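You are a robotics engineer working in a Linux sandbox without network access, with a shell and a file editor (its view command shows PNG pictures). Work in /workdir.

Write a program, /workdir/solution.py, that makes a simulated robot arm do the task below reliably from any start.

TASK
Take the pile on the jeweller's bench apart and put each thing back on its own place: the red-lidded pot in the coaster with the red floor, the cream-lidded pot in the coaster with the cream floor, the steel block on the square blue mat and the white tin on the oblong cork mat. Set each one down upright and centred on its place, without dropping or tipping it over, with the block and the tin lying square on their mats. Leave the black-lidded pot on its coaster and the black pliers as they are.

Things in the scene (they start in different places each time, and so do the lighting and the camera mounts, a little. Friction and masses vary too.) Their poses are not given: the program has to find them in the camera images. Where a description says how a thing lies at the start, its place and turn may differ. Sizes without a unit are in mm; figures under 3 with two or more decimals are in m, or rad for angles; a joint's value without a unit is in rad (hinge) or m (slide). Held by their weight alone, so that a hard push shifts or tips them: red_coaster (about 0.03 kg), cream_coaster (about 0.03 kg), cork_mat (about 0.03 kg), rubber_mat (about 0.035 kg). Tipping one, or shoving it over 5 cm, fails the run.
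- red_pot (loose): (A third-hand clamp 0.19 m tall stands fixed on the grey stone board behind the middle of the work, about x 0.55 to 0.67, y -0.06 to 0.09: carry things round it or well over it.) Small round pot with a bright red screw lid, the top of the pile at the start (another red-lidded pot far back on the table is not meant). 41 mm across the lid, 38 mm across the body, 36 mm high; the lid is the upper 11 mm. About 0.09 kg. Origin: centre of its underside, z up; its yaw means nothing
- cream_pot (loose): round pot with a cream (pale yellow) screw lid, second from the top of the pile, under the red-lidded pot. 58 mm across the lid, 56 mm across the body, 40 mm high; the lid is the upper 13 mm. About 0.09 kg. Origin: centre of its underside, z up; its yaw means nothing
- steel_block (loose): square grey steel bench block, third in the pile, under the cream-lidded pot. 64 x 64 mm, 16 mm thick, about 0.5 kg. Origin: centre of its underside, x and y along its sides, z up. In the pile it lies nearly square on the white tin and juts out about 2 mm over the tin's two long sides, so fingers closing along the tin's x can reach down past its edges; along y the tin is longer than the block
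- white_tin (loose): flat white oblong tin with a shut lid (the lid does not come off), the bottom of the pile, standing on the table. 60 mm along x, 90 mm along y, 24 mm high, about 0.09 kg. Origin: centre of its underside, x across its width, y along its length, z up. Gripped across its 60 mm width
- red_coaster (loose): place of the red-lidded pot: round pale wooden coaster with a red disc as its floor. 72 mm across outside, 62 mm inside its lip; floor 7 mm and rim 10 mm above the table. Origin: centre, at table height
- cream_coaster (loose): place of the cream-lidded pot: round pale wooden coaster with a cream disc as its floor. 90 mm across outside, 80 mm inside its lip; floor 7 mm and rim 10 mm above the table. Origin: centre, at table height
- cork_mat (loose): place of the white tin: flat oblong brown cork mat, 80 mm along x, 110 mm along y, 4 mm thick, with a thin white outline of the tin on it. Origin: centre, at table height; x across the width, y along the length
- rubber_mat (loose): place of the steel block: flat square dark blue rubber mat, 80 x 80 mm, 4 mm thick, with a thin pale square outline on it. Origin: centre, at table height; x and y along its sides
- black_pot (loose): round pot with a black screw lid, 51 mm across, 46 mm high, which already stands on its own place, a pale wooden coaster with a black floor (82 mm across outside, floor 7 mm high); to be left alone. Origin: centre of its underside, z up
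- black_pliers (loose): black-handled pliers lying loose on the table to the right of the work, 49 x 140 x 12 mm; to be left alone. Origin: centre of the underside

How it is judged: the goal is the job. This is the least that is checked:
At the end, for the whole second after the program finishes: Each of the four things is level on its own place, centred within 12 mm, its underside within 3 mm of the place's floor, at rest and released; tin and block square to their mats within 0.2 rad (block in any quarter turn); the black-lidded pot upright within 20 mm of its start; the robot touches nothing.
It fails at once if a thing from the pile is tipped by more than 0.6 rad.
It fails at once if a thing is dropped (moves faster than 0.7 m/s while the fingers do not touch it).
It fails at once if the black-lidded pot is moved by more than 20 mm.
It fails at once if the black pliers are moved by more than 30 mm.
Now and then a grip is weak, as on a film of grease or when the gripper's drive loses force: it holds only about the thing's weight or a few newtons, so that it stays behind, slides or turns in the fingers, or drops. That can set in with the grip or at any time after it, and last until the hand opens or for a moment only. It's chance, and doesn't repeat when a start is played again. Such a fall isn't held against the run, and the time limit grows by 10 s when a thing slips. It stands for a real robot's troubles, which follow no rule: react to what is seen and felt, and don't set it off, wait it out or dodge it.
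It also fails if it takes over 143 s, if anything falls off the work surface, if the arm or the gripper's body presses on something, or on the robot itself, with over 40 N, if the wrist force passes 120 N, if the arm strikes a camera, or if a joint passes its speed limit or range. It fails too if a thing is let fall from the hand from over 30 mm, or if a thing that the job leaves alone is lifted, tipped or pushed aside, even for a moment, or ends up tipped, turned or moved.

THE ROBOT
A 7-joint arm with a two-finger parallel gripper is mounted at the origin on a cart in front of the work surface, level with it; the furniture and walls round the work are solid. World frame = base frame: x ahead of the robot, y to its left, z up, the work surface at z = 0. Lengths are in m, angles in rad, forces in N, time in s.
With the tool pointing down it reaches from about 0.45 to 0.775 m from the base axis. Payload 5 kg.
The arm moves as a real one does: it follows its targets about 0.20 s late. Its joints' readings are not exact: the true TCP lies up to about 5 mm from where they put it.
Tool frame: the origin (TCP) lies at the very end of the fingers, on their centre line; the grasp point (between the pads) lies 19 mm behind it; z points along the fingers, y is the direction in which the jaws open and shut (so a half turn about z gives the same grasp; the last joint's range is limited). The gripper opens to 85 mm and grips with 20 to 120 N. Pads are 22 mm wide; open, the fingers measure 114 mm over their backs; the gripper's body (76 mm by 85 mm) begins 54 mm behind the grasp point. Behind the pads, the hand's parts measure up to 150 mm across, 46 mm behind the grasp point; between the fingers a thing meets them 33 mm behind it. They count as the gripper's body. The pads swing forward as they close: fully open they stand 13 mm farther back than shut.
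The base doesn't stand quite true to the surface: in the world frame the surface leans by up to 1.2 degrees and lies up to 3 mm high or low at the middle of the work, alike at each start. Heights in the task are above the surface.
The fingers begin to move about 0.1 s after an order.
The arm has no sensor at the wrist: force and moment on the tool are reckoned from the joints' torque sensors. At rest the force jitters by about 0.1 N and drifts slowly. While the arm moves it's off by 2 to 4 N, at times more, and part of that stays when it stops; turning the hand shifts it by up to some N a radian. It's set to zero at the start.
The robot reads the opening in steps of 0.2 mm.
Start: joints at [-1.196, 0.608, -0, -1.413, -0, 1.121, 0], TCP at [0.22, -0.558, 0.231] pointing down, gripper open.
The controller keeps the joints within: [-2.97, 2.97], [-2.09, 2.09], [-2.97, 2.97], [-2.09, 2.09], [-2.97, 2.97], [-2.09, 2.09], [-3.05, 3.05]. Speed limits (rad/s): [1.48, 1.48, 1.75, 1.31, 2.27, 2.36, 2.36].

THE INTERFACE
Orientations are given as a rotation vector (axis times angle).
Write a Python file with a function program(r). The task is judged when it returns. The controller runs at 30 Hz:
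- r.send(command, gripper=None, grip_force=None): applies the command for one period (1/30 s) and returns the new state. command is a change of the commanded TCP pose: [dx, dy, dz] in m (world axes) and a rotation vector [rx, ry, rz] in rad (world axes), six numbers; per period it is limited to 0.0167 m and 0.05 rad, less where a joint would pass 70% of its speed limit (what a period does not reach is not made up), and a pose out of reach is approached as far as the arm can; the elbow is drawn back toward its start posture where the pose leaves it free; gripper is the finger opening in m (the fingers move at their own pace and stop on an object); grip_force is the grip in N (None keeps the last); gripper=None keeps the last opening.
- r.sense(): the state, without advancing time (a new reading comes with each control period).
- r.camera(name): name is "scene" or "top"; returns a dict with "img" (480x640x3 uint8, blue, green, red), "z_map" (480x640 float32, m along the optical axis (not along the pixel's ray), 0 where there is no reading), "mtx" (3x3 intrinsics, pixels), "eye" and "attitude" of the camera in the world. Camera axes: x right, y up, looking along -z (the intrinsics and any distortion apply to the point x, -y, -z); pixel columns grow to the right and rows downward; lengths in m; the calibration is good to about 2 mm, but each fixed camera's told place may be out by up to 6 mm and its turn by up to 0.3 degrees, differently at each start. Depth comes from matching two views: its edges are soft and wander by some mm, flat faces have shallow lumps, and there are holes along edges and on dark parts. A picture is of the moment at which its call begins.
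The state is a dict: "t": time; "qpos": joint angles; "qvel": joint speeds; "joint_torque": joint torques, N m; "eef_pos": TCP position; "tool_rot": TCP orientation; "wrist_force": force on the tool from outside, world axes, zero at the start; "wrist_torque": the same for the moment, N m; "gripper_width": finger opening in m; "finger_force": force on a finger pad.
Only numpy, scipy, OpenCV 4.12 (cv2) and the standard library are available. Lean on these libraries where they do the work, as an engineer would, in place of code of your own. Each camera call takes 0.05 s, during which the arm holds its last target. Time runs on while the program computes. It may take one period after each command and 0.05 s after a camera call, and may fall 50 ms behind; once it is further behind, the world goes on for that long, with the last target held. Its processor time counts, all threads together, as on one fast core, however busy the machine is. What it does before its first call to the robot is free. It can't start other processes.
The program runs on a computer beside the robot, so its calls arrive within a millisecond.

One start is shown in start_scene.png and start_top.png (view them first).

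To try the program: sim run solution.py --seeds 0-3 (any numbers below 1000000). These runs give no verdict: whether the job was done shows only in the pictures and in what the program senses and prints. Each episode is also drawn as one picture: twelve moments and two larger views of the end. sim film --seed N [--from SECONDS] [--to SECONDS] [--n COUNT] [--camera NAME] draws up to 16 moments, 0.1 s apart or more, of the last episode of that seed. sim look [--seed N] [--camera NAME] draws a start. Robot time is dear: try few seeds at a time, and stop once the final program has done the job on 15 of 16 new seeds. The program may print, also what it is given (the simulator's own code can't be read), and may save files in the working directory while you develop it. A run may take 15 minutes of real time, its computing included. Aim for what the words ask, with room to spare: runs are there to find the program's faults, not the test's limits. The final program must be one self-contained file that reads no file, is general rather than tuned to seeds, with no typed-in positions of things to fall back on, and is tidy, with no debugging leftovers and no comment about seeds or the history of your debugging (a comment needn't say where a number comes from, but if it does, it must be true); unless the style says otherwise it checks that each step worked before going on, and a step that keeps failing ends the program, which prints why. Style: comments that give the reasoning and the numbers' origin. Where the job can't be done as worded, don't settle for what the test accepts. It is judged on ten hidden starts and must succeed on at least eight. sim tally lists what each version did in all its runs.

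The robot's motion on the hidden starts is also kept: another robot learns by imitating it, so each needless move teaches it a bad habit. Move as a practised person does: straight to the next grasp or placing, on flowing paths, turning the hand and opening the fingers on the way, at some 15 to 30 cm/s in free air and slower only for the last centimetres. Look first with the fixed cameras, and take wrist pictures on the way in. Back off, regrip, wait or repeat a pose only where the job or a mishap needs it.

View /workdir/start_scene.png

View /workdir/start_top.png

```bash
cd /workdir; ls -la; sim --help; nproc; python3 -c "import numpy,scipy,cv2;print(numpy.__version__,scipy.__version__,cv2.__version__)"
```

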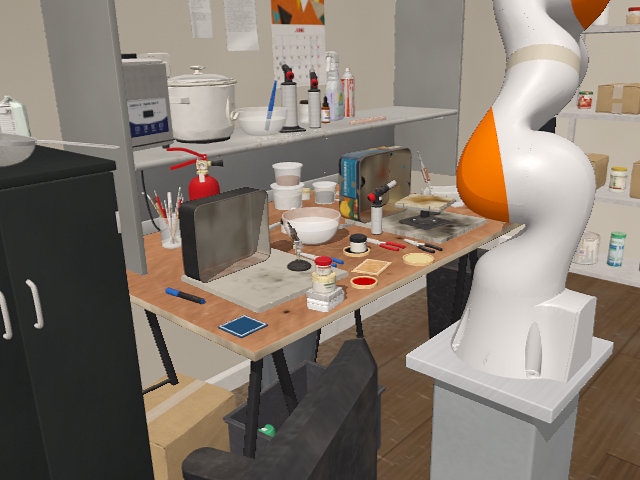

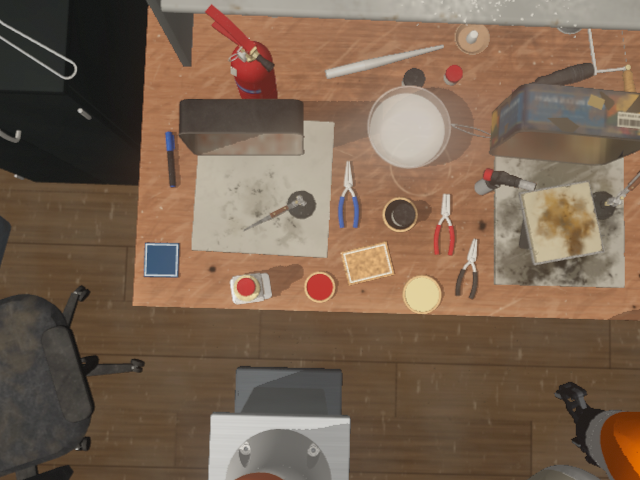

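```text
total 748
drwxr-xr-x  3 agent agent   4096 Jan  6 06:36 .
drwxr-xr-x 23 root  root    4096 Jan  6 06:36 ..
drwxr-xr-x  2 agent agent   4096 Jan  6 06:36 pics
-rw-r--r--  1 agent agent 394377 Jan  1  1970 start_scene.png
-rw-r--r--  1 agent agent 353780 Jan  1  1970 start_top.png
usage: sim [-h] {run,look,film,tally} ...

positional arguments:
  {run,look,film,tally}

options:
  -h, --help            show this help message and exit
4
2.3.5 1.16.1 4.12.0
```

```bash
cd /workdir; sim run --help; sim look --help; sim film --help; mkdir -p d; cat > grab.py <<'E'
import numpy as np, pickle, time
def program(r):
    s=r.sense(); print(s)
    out={'s':s}
    for n in ('top','scene'):
        out[n]=[r.camera(n) for i in range(4)]
        c=out[n][0]; print(n,{k:v for k,v in c.items() if k not in('img','z_map')})
    pickle.dump(out,open('d/g_%d.pkl'%time.time_ns(),'wb'))
E
time sim run grab.py --seeds 0-7; ls d pics
```

```text
usage: sim run [-h] [--seeds SEEDS] [--film] program

positional arguments:
  program

options:
  -h, --help     show this help message and exit
  --seeds SEEDS
  --film
usage: sim look [-h] [--seed SEED] [--camera CAMERA]

options:
  -h, --help       show this help message and exit
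  --seed SEED
  --camera CAMERA
usage: sim film [-h] [--seed SEED] [--from START] [--to STOP] [--n N]
                [--camera CAMERA]

options:
  -h, --help       show this help message and exit
  --seed SEED
  --from START
  --to STOP
  --n N
  --camera CAMERA
seed 0: ran (1.7 s)
  peaks (forces smoothed over 0.04 s; joint_speed as a share of its limit): {'wrist_N': 0.03, 'joint_speed': 0.0}
  printed:
    {'t': 0.0, 'qpos': array([-1.19600571e+00,  6.07796992e-01,  1.10769913e-05, -1.41319750e+00,
           -3.85020303e-08,  1.12058569e+00,  1.08664315e-05]), 'qvel': array([-0.00217234, -0.00094817, -0.00185764, -0.0001837 ,  0.00106277,
            0.00355288,  0.00025081]), 'joint_torque': array([ 5.45726223e-02, -5.77005583e+01, -3.99138914e-01,  2.40837110e+01,
           -6.58371836e-01, -2.36068912e-02,  6.30354939e-02]), 'eef_pos': array([ 0.21965004, -0.55834219,  0.2313238 ]), 'tool_rot': array([ 2.59640276e+00, -1.76869603e+00,  2.17510011e-05]), 'wrist_force': array([0., 0., 0.]), 'wrist_torque': array([-0.00226031, -0.00146205, -0.00339986]), 'finger_force': 0.0, 'gripper_width': 0.085434}
    top {'mtx': array([[611.75098652,   0.        , 320.19953333],
           [  0.        , 611.75098652, 243.252914  ],
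           [  0.        ,   0.        ,   1.        ]]), 'eye': array([ 0.45715756, -0.0663613 ,  1.42295041]), 'attitude': array([ 0.06950031, -0.05264506, -1.56768733])}
    scene {'mtx': array([[592.32209692,   0.        , 326.72254876],
           [  0.        , 592.32209692, 244.5605813 ],
           [  0.        ,   0.        ,   1.        ]]), 'eye': array([-0.44430503,  1.02639684,  0.59406886]), 'attitude': array([ 0.56663901, -1.44319553, -2.06604502])}
seed 1: ran (1.7 s)
  peaks (forces smoothed over 0.04 s; joint_speed as a share of its limit): {'wrist_N': 0.03, 'joint_speed': 0.0}
  printed:
    {'t': 0.0, 'qpos': array([-1.19599875e+00,  6.07803366e-01,  1.37668859e-06, -1.41320442e+00,
            1.92638984e-06,  1.12060409e+00, -2.88196219e-06]), 'qvel': array([-0.00185542, -0.00014333,  0.0022771 ,  0.00169114,  0.00133481,
            0.00190786,  0.0008717 ]), 'joint_torque': array([ 6.37690942e-02, -5.76321278e+01, -3.66241885e-01,  2.41651698e+01,
           -5.97414829e-01,  2.67520920e-03,  6.19640566e-02]), 'eef_pos': array([ 0.21964579, -0.55833354,  0.23131748]), 'tool_rot': array([-2.59640411e+00,  1.76867436e+00,  2.27315191e-05]), 'wrist_force': array([0., 0., 0.]), 'wrist_torque': array([ 0.00335501, -0.00767612,  0.00227106]), 'finger_force': 0.0, 'gripper_width': 0.085434}
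    top {'mtx': array([[611.75098652,   0.        , 320.19953333],
           [  0.        , 611.75098652, 243.252914  ],
           [  0.        ,   0.        ,   1.        ]]), 'eye': array([ 0.45690201, -0.07699618,  1.41833772]), 'attitude': array([ 0.04737318, -0.03719723, -1.58985506])}
    scene {'mtx': array([[592.32209692,   0.        , 326.72254876],
           [  0.        , 592.32209692, 244.5605813 ],
           [  0.        ,   0.        ,   1.        ]]), 'eye': array([-0.42811489,  1.0447483 ,  0.59684993]), 'attitude': array([ 0.56148765, -1.42914076, -2.03384819])}
seed 2: ran (1.7 s)
  peaks (forces smoothed over 0.04 s; joint_speed as a share of its limit): {'wrist_N': 0.03, 'joint_speed': 0.0}
  printed:
    {'t': 0.0, 'qpos': array([-1.19598939e+00,  6.07803605e-01,  5.85029539e-06, -1.41319815e+00,
           -5.64121443e-06,  1.12060967e+00,  1.75357697e-06]), 'qvel': array([ 0.00134582,  0.00072136,  0.00123595, -0.00176365,  0.00106728,
            0.00080205,  0.00020179]), 'joint_torque': array([ 5.33381101e-02, -5.76949392e+01, -4.68516656e-01,  2.40829646e+01,
           -6.39624575e-01, -1.89626116e-02, -1.09828944e-02]), 'eef_pos': array([ 0.21965194, -0.55833248,  0.2313196 ]), 'tool_rot': array([-2.59641757e+00,  1.76866131e+00,  2.59052010e-05]), 'wrist_force': array([0., 0., 0.]), 'wrist_torque': array([ 0.00084495,  0.00440815, -0.00240085]), 'finger_force': 0.0, 'gripper_width': 0.085434}
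    top {'mtx': array([[611.75098652,   0.        , 320.19953333],
           [  0.        , 611.75098652, 243.252914  ],
           [  0.        ,   0.        ,   1.        ]]), 'eye': array([ 0.44337566, -0.08487437,  1.44720758]), 'attitude': array([ 0.07176686, -0.0462209 , -1.60004853])}
    scene {'mtx': array([[592.32209692,   0.        , 326.72254876],
           [  0.        , 592.32209692, 244.5605813 ],
           [  0.        ,   0.        ,   1.        ]]), 'eye': array([-0.44890985,  1.02599145,  0.60268909]), 'attitude': array([ 0.54798592, -1.43021989, -2.03766902])}
seed 3: ran (1.7 s)
  peaks (forces smoothed over 0.04 s; joint_speed as a share of its limit): {'wrist_N': 0.03, 'joint_speed': 0.0}
  printed:
    {'t': 0.0, 'qpos': array([-1.19599614e+00,  6.07802353e-01, -1.09698840e-06, -1.41319894e+00,
            1.12879864e-05,  1.12060043e+00,  3.94689826e-06]), 'qvel': array([ 2.14578135e-04,  1.14907947e-03, -4.90486012e-04, -1.25906132e-03,
            1.73146225e-05, -1.05580278e-03, -8.08288286e-05]), 'joint_torque': array([ 1.22812889e-01, -5.76657170e+01, -4.32789854e-01,  2.40204702e+01,
           -6.41403643e-01,  2.07561589e-02,  7.62457914e-02]), 'eef_pos': array([ 0.2196497 , -0.55833611,  0.23132007]), 'tool_rot': array([-2.59639492e+00,  1.76868771e+00,  3.33330063e-06]), 'wrist_force': array([0., 0., 0.]), 'wrist_torque': array([-0.00223291, -0.00310415, -0.00474678]), 'finger_force': 0.0, 'gripper_width': 0.085434}
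    top {'mtx': array([[611.75098652,   0.        , 320.19953333],
           [  0.        , 611.75098652, 243.252914  ],
           [  0.        ,   0.        ,   1.        ]]), 'eye': array([ 0.45859006, -0.08523755,  1.44201321]), 'attitude': array([ 0.05997085, -0.03631877, -1.58326136])}
    scene {'mtx': array([[592.32209692,   0.        , 326.72254876],
           [  0.        , 592.32209692, 244.5605813 ],
           [  0.        ,   0.        ,   1.        ]]), 'eye': array([-0.43932681,  1.03761489,  0.60702894]), 'attitude': array([ 0.53697117, -1.43775757, -2.01186007])}
seed 4: ran (1.7 s)
  peaks (forces smoothed over 0.04 s; joint_speed as a share of its limit): {'wrist_N': 0.03, 'joint_speed': 0.0}
  printed:
    {'t': 0.0, 'qpos': array([-1.19599711e+00,  6.07803659e-01,  3.88613226e-06, -1.41319336e+00,
            3.37733996e-06,  1.12059995e+00, -1.11473034e-05]), 'qvel': array([-6.31738896e-04, -1.01301010e-03, -1.05774157e-03,  3.27416257e-04,
            8.48498790e-04, -1.71290967e-04, -8.64478923e-05]), 'joint_torque': array([ 7.78955779e-02, -5.77503203e+01, -4.57796573e-01,  2.40955139e+01,
           -6.72533519e-01,  7.11247289e-02, -2.75601707e-02]), 'eef_pos': array([ 0.21965075, -0.5583385 ,  0.23132129]), 'tool_rot': array([-2.59641920e+00,  1.76866310e+00,  9.55118559e-07]), 'wrist_force': array([0., 0., 0.]), 'wrist_torque': array([ 0.00881675, -0.00633255,  0.00946818]), 'finger_force': 0.0, 'gripper_width': 0.085434}
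    top {'mtx': array([[611.75098652,   0.        , 320.19953333],
           [  0.        , 611.75098652, 243.252914  ],
           [  0.        ,   0.        ,   1.        ]]), 'eye': array([ 0.45906818, -0.07874756,  1.41489853]), 'attitude': array([ 0.06686955, -0.05881029, -1.60301242])}
    scene {'mtx': array([[592.32209692,   0.        , 326.72254876],
           [  0.        , 592.32209692, 244.5605813 ],
           [  0.        ,   0.        ,   1.        ]]), 'eye': array([-0.43275822,  1.04828354,  0.61858277]), 'attitude': array([ 0.53862667, -1.42479348, -2.03931659])}
seed 5: ran (1.7 s)
  peaks (forces smoothed over 0.04 s; joint_speed as a share of its limit): {'wrist_N': 0.03, 'joint_speed': 0.0}
  printed:
    {'t': 0.0, 'qpos': array([-1.19599561e+00,  6.07796284e-01,  2.07750726e-06, -1.41320954e+00,
            4.69868056e-06,  1.12059121e+00, -1.32540213e-05]), 'qvel': array([-0.00106812, -0.00197169,  0.00059622, -0.00021748,  0.00097259,
           -0.0024705 , -0.00134296]), 'joint_torque': array([ 1.06437762e-01, -5.77669409e+01, -3.95078950e-01,  2.39889721e+01,
           -6.84881962e-01, -3.59572115e-02,  9.09609401e-02]), 'eef_pos': array([ 0.21964947, -0.55833461,  0.23131989]), 'tool_rot': array([-2.59642043e+00,  1.76866099e+00,  9.06385810e-07]), 'wrist_force': array([0., 0., 0.]), 'wrist_torque': array([-0.00074512,  0.00199444,  0.00319711]), 'finger_force': 0.0, 'gripper_width': 0.085434}
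    top {'mtx': array([[611.75098652,   0.        , 320.19953333],
           [  0.        , 611.75098652, 243.252914  ],
           [  0.        ,   0.        ,   1.        ]]), 'eye': array([ 0.43369761, -0.07893169,  1.44508475]), 'attitude': array([ 0.07463107, -0.0600798 , -1.59002811])}
    scene {'mtx': array([[592.32209692,   0.        , 326.72254876],
           [  0.        , 592.32209692, 244.5605813 ],
           [  0.        ,   0.        ,   1.        ]]), 'eye': array([-0.43739241,  1.05403932,  0.59562626]), 'attitude': array([ 0.5777573 , -1.45286451, -2.02409343])}
seed 6: ran (1.7 s)
  peaks (forces smoothed over 0.04 s; joint_speed as a share of its limit): {'wrist_N': 0.03, 'joint_speed': 0.0}
  printed:
    {'t': 0.0, 'qpos': array([-1.19600633e+00,  6.07795141e-01,  1.82627246e-06, -1.41320192e+00,
           -7.95279880e-06,  1.12060847e+00, -1.21927270e-06]), 'qvel': array([ 0.00013773, -0.00118267, -0.00075438,  0.00048772,  0.00045841,
           -0.0003037 ,  0.00011879]), 'joint_torque': array([ 1.35927951e-01, -5.76356738e+01, -3.96218530e-01,  2.40959868e+01,
           -7.15119649e-01,  1.61139429e-02,  1.41872265e-02]), 'eef_pos': array([ 0.21963966, -0.55833695,  0.23132332]), 'tool_rot': array([-2.59640892e+00,  1.76868633e+00,  2.21325808e-05]), 'wrist_force': array([0., 0., 0.]), 'wrist_torque': array([0.00387887, 0.00141156, 0.00179905]), 'finger_force': 0.0, 'gripper_width': 0.085434}
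    top {'mtx': array([[611.75098652,   0.        , 320.19953333],
           [  0.        , 611.75098652, 243.252914  ],
           [  0.        ,   0.        ,   1.        ]]), 'eye': array([ 0.44148295, -0.09766461,  1.44569911]), 'attitude': array([ 0.06917662, -0.04437096, -1.54676889])}
    scene {'mtx': array([[592.32209692,   0.        , 326.72254876],
           [  0.        , 592.32209692, 244.5605813 ],
           [  0.        ,   0.        ,   1.        ]]), 'eye': array([-0.42640087,  1.05395768,  0.61963314]), 'attitude': array([ 0.5702843 , -1.43989038, -2.05441913])}
seed 7: ran (1.7 s)
  peaks (forces smoothed over 0.04 s; joint_speed as a share of its limit): {'wrist_N': 0.03, 'joint_speed': 0.0}
  printed:
    {'t': 0.0, 'qpos': array([-1.19600378e+00,  6.07803897e-01,  3.44229619e-07, -1.41321222e+00,
            3.43341194e-06,  1.12059347e+00, -1.58488977e-06]), 'qvel': array([ 9.29608196e-05,  1.39610056e-04,  1.71567280e-03, -1.42573319e-03,
            8.15924724e-04,  1.11068321e-03, -8.98010997e-04]), 'joint_torque': array([  0.19498519, -57.74238931,  -0.51002899,  24.15931196,
            -0.67756491,  -0.09717664,   0.06806499]), 'eef_pos': array([ 0.21964261, -0.55833417,  0.23131436]), 'tool_rot': array([-2.59639773e+00,  1.76868490e+00,  1.90637265e-05]), 'wrist_force': array([0., 0., 0.]), 'wrist_torque': array([-0.00473484,  0.00317085,  0.00859003]), 'finger_force': 0.0, 'gripper_width': 0.085434}
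    top {'mtx': array([[611.75098652,   0.        , 320.19953333],
           [  0.        , 611.75098652, 243.252914  ],
           [  0.        ,   0.        ,   1.        ]]), 'eye': array([ 0.45819942, -0.06803102,  1.41515932]), 'attitude': array([ 0.03660138, -0.05846491, -1.58548095])}
    scene {'mtx': array([[592.32209692,   0.        , 326.72254876],
           [  0.        , 592.32209692, 244.5605813 ],
           [  0.        ,   0.        ,   1.        ]]), 'eye': array([-0.45825608,  1.03310145,  0.59120188]), 'attitude': array([ 0.57680746, -1.45630009, -2.02653404])}
8 run
d:
g_1799217467864717426.pkl
g_1799217468632362549.pkl
g_1799217468933584675.pkl
g_1799217469189461959.pkl
g_1799217491322293036.pkl
g_1799217491837435937.pkl
g_1799217491860822978.pkl
g_1799217496009803662.pkl

pics:

real	1m0.048s
user	0m0.033s
sys	0m0.016s
```

```bash
cd /workdir; cat > v.py <<'E'
import numpy as np, pickle, glob, cv2
from scipy.spatial.transform import Rotation as R
def cloud(c):
    K=c['mtx'];z=c['z_map'];v,u=np.mgrid[:480,:640]
    p=np.stack([(u-K[0,2])/K[0,0]*z,-(v-K[1,2])/K[1,1]*z,-z],-1)
    return p@R.from_rotvec(c['attitude']).as_matrix().T+c['eye']
D=[pickle.load(open(f,'rb')) for f in sorted(glob.glob('d/g_*.pkl'))]
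if __name__=='__main__':
    a=[cv2.resize(d['top'][0]['img'][150:340,110:510],None,fx=2,fy=2,interpolation=cv2.INTER_CUBIC) for d in D]
    cv2.imwrite('a.png',np.vstack([np.hstack(a[i:i+2]) for i in range(0,8,2)]))
    a=[cv2.resize(d['scene'][0]['img'][200:370,180:480],None,fx=2.6,fy=2.6,interpolation=cv2.INTER_CUBIC) for d in D]
    cv2.imwrite('b.png',np.vstack([np.hstack(a[i:i+2]) for i in range(0,8,2)]))
    a=[]
    for c in D[0]['top'][:2]+D[1]['top'][:2]:
        P=cloud(c);h=np.clip((P[...,2]+.02)/.15*255,0,255).astype(np.uint8);im=cv2.applyColorMap(h,cv2.COLORMAP_TURBO);im[c['z_map']==0]=0
        a.append(cv2.resize(im[150:340,110:510],None,fx=2,fy=2,interpolation=cv2.INTER_NEAREST))
    cv2.imwrite('c.png',np.vstack([np.hstack(a[i:i+2]) for i in range(0,4,2)]))
E
python3 v.py
```

View /workdir/a.png

View /workdir/b.png

View /workdir/c.png

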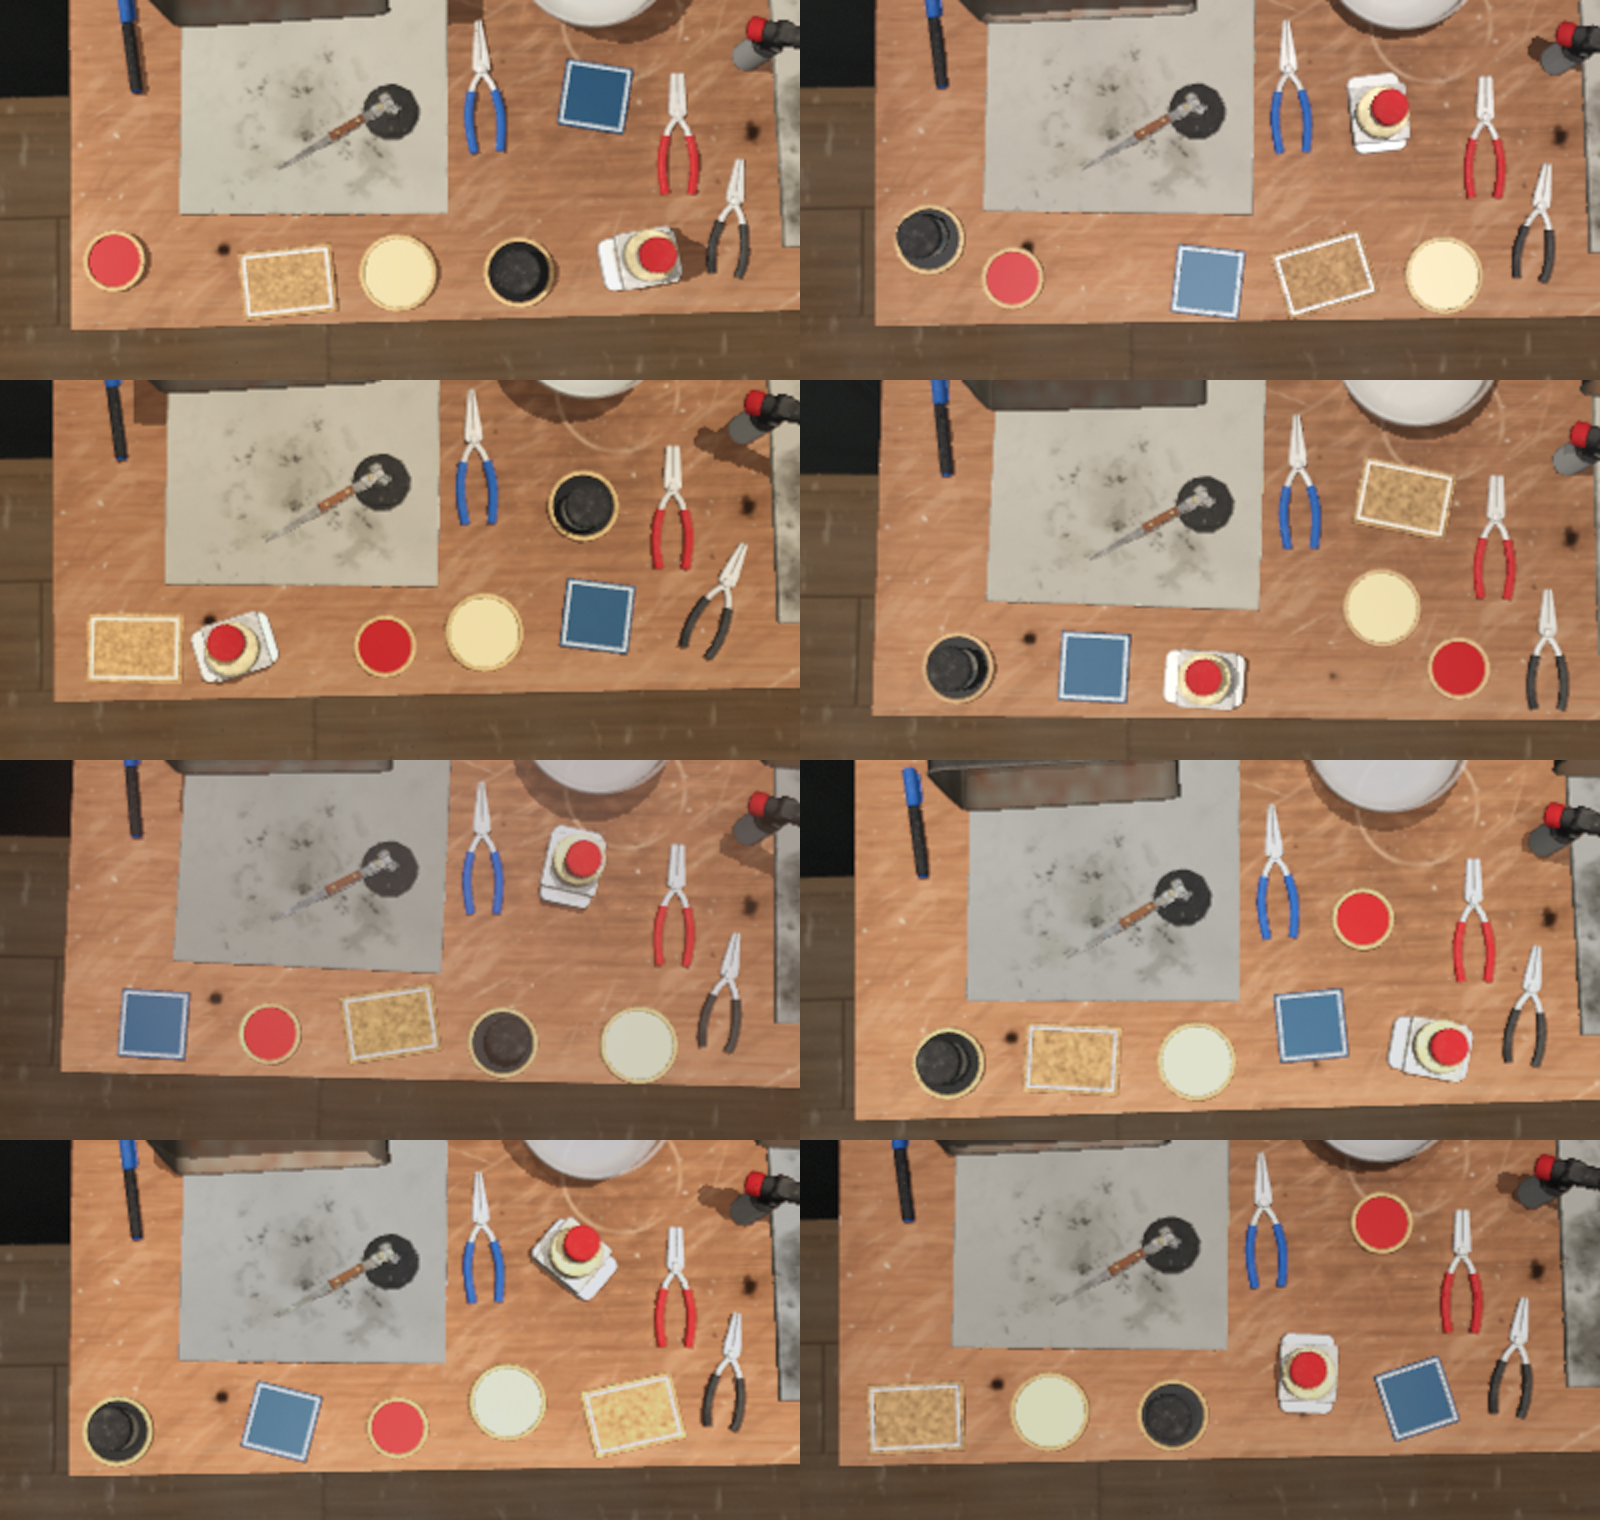

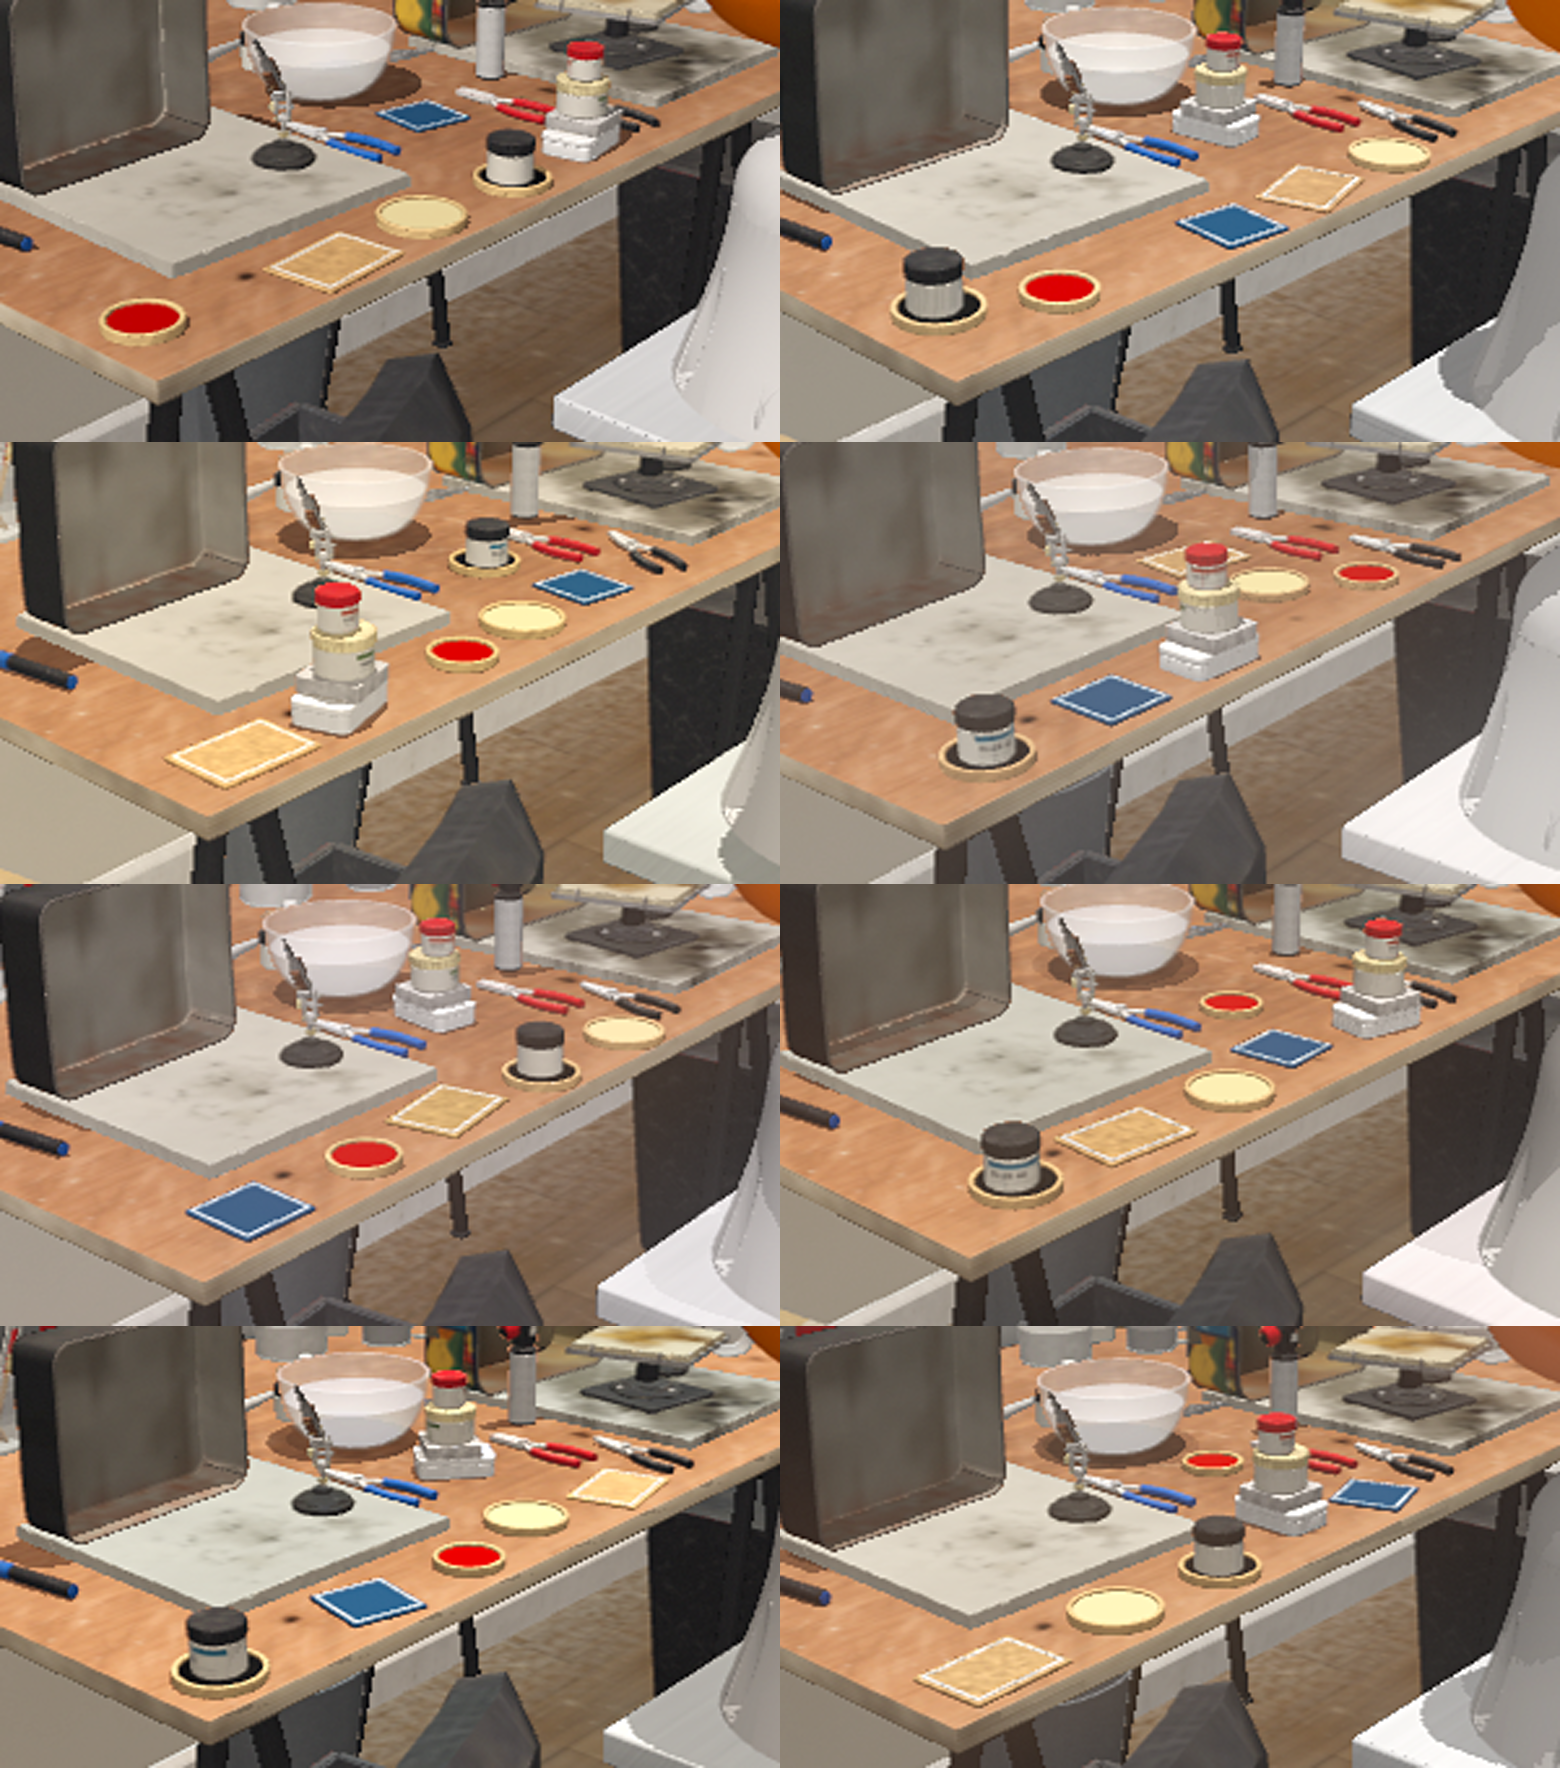

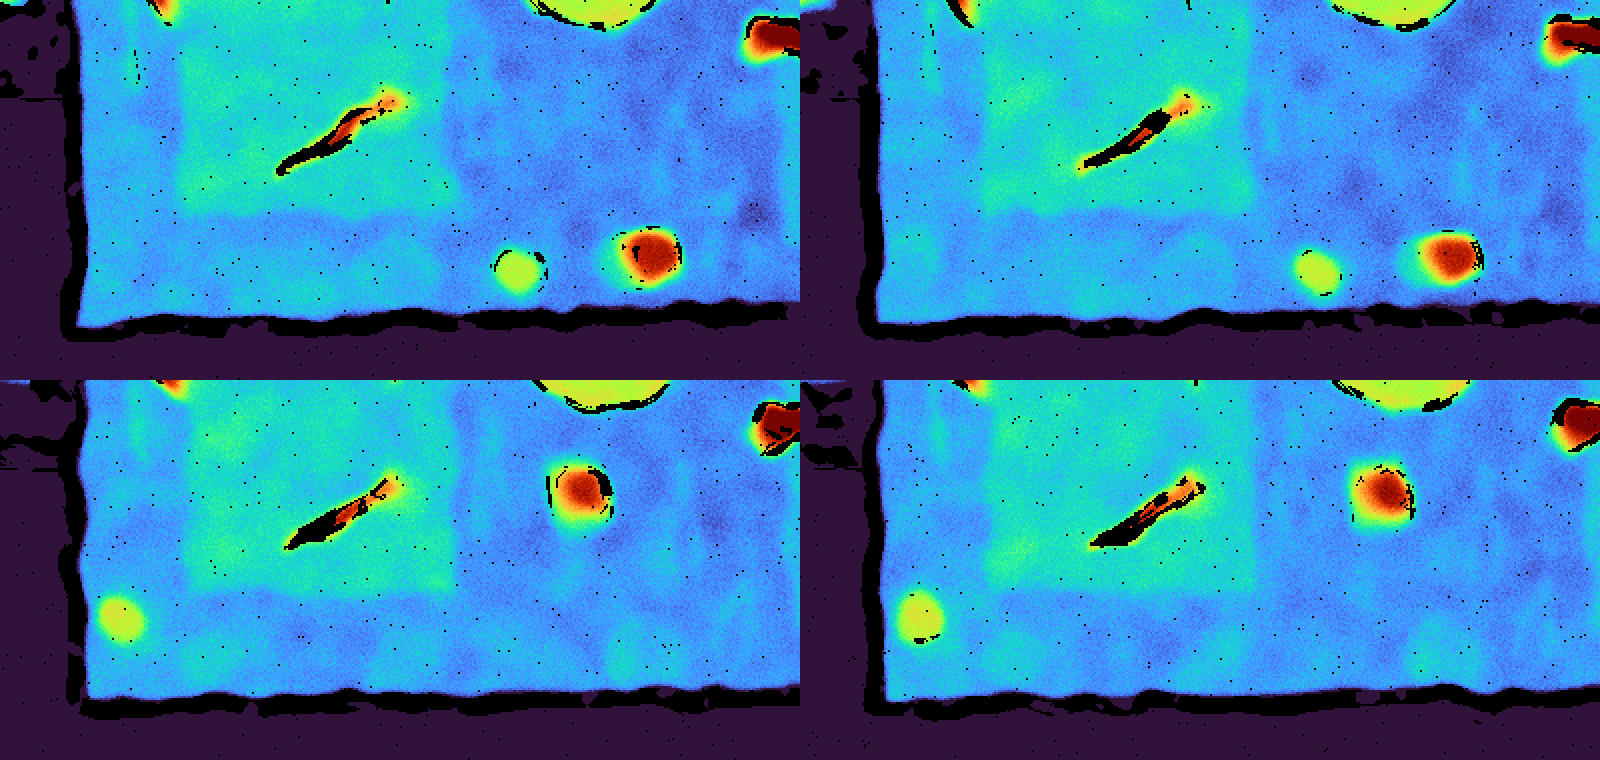

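```bash
cd /workdir; cat > e.py <<'E'
from v import *
np.set_printoptions(precision=2,suppress=True,linewidth=150)
def proj(c,P):
    q=(P-c['eye'])@R.from_rotvec(c['attitude']).as_matrix();K=c['mtx']
    return np.stack([K[0,2]+K[0,0]*q[...,0]/-q[...,2],K[1,2]+K[1,1]*q[...,1]/q[...,2]],-1)
def ortho(c,z,x0,x1,y0,y1,s=.001):
    X,Y=np.meshgrid(np.arange(x1,x0,-s),np.arange(y1,y0,-s),indexing='ij')
    uv=proj(c,np.stack([X,Y,X*0+z],-1)).astype(np.float32)
    return cv2.remap(c['img'],uv[...,0],uv[...,1],cv2.INTER_CUBIC)
if __name__=='__main__':
  for n in('top','scene'):
    ref=None
    for d in D:
        c=d[n][0];P=np.mean([cloud(k) for k in d[n]],0);ok=np.all([k['z_map']>0 for k in d[n]],0)
        m=ok&(P[...,0]>.42)&(P[...,0]<.8)&(abs(P[...,1]+.05)<.4)&(abs(P[...,2])<.02)&~((P[...,0]>.51)&(P[...,1]>-.09)&(P[...,1]<.27))
        Q=P[m];A=np.c_[Q[:,0]-.5,Q[:,1],np.ones(len(Q))];w=np.ones(len(Q),bool)
        for i in range(5):
            p=np.linalg.lstsq(A[w],Q[w,2],rcond=None)[0];r=Q[:,2]-A@p;w=abs(r)<2*r[w].std()+.001
        o=cv2.cvtColor(ortho(c,.015,.53,.72,-.08,.2),cv2.COLOR_BGR2GRAY).astype(np.float32)
        if ref is None:ref=o
        W=np.eye(2,3,dtype=np.float32)
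        try: cv2.findTransformECC(ref,o,W,cv2.MOTION_TRANSLATION)
        except: pass
        print(n,p*1000,round(r[w].std()*1000,2),W[:,2])
  a=[cv2.resize(d['top'][0]['img'][350:480,510:640],None,fx=3,fy=3,interpolation=cv2.INTER_CUBIC) for d in D]
  cv2.imwrite('a.png',np.vstack([np.hstack(a[i:i+4]) for i in range(0,8,4)]))
  cv2.imwrite('b.png',ortho(D[0]['top'][0],0,.35,.95,-.6,.45))
  c=D[0]['top'];print(np.std(c[0]['img'].astype(float)-c[1]['img']))
E
python3 e.py
```

View /workdir/a.png

View /workdir/b.png

```text
top [-9.63 14.28 11.95] 3.23 [0. 0.]
top [-8.82  7.13 12.11] 3.11 [6.88 5.87]
top [-14.54  16.83   5.12] 3.13 [-5.49 10.16]
top [-10.73   9.85   4.81] 3.26 [2.   1.85]
top [-13.11   9.61  10.46] 3.09 [3.65 4.63]
top [-18.1   11.09  -4.33] 3.24 [ 0.62 11.89]
top [-13.37  12.91  11.78] 3.22 [2.12 6.41]
top [-6.56 12.4   6.13] 3.01 [1.69 3.77]
scene [-0.02 12.61 -2.64] 3.66 [ 0. -0.]
scene [-20.63   3.92   7.56] 3.41 [ 23.18 -25.49]
scene [-8.45  8.93 -2.5 ] 3.06 [ 9.81 -7.86]
scene [-4.35 11.18  2.17] 2.72 [14.42  1.04]
scene [-7.93  9.45 11.41] 3.39 [ 22.69 -28.46]
scene [-8.19 10.22  8.13] 3.2 [ 17.86 -17.5 ]
scene [-3.69  7.86  5.88] 3.24 [ 18.91 -24.66]
scene [-14.42   9.19   0.19] 3.23 [10.67 -1.98]
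0.7183501550883573
```

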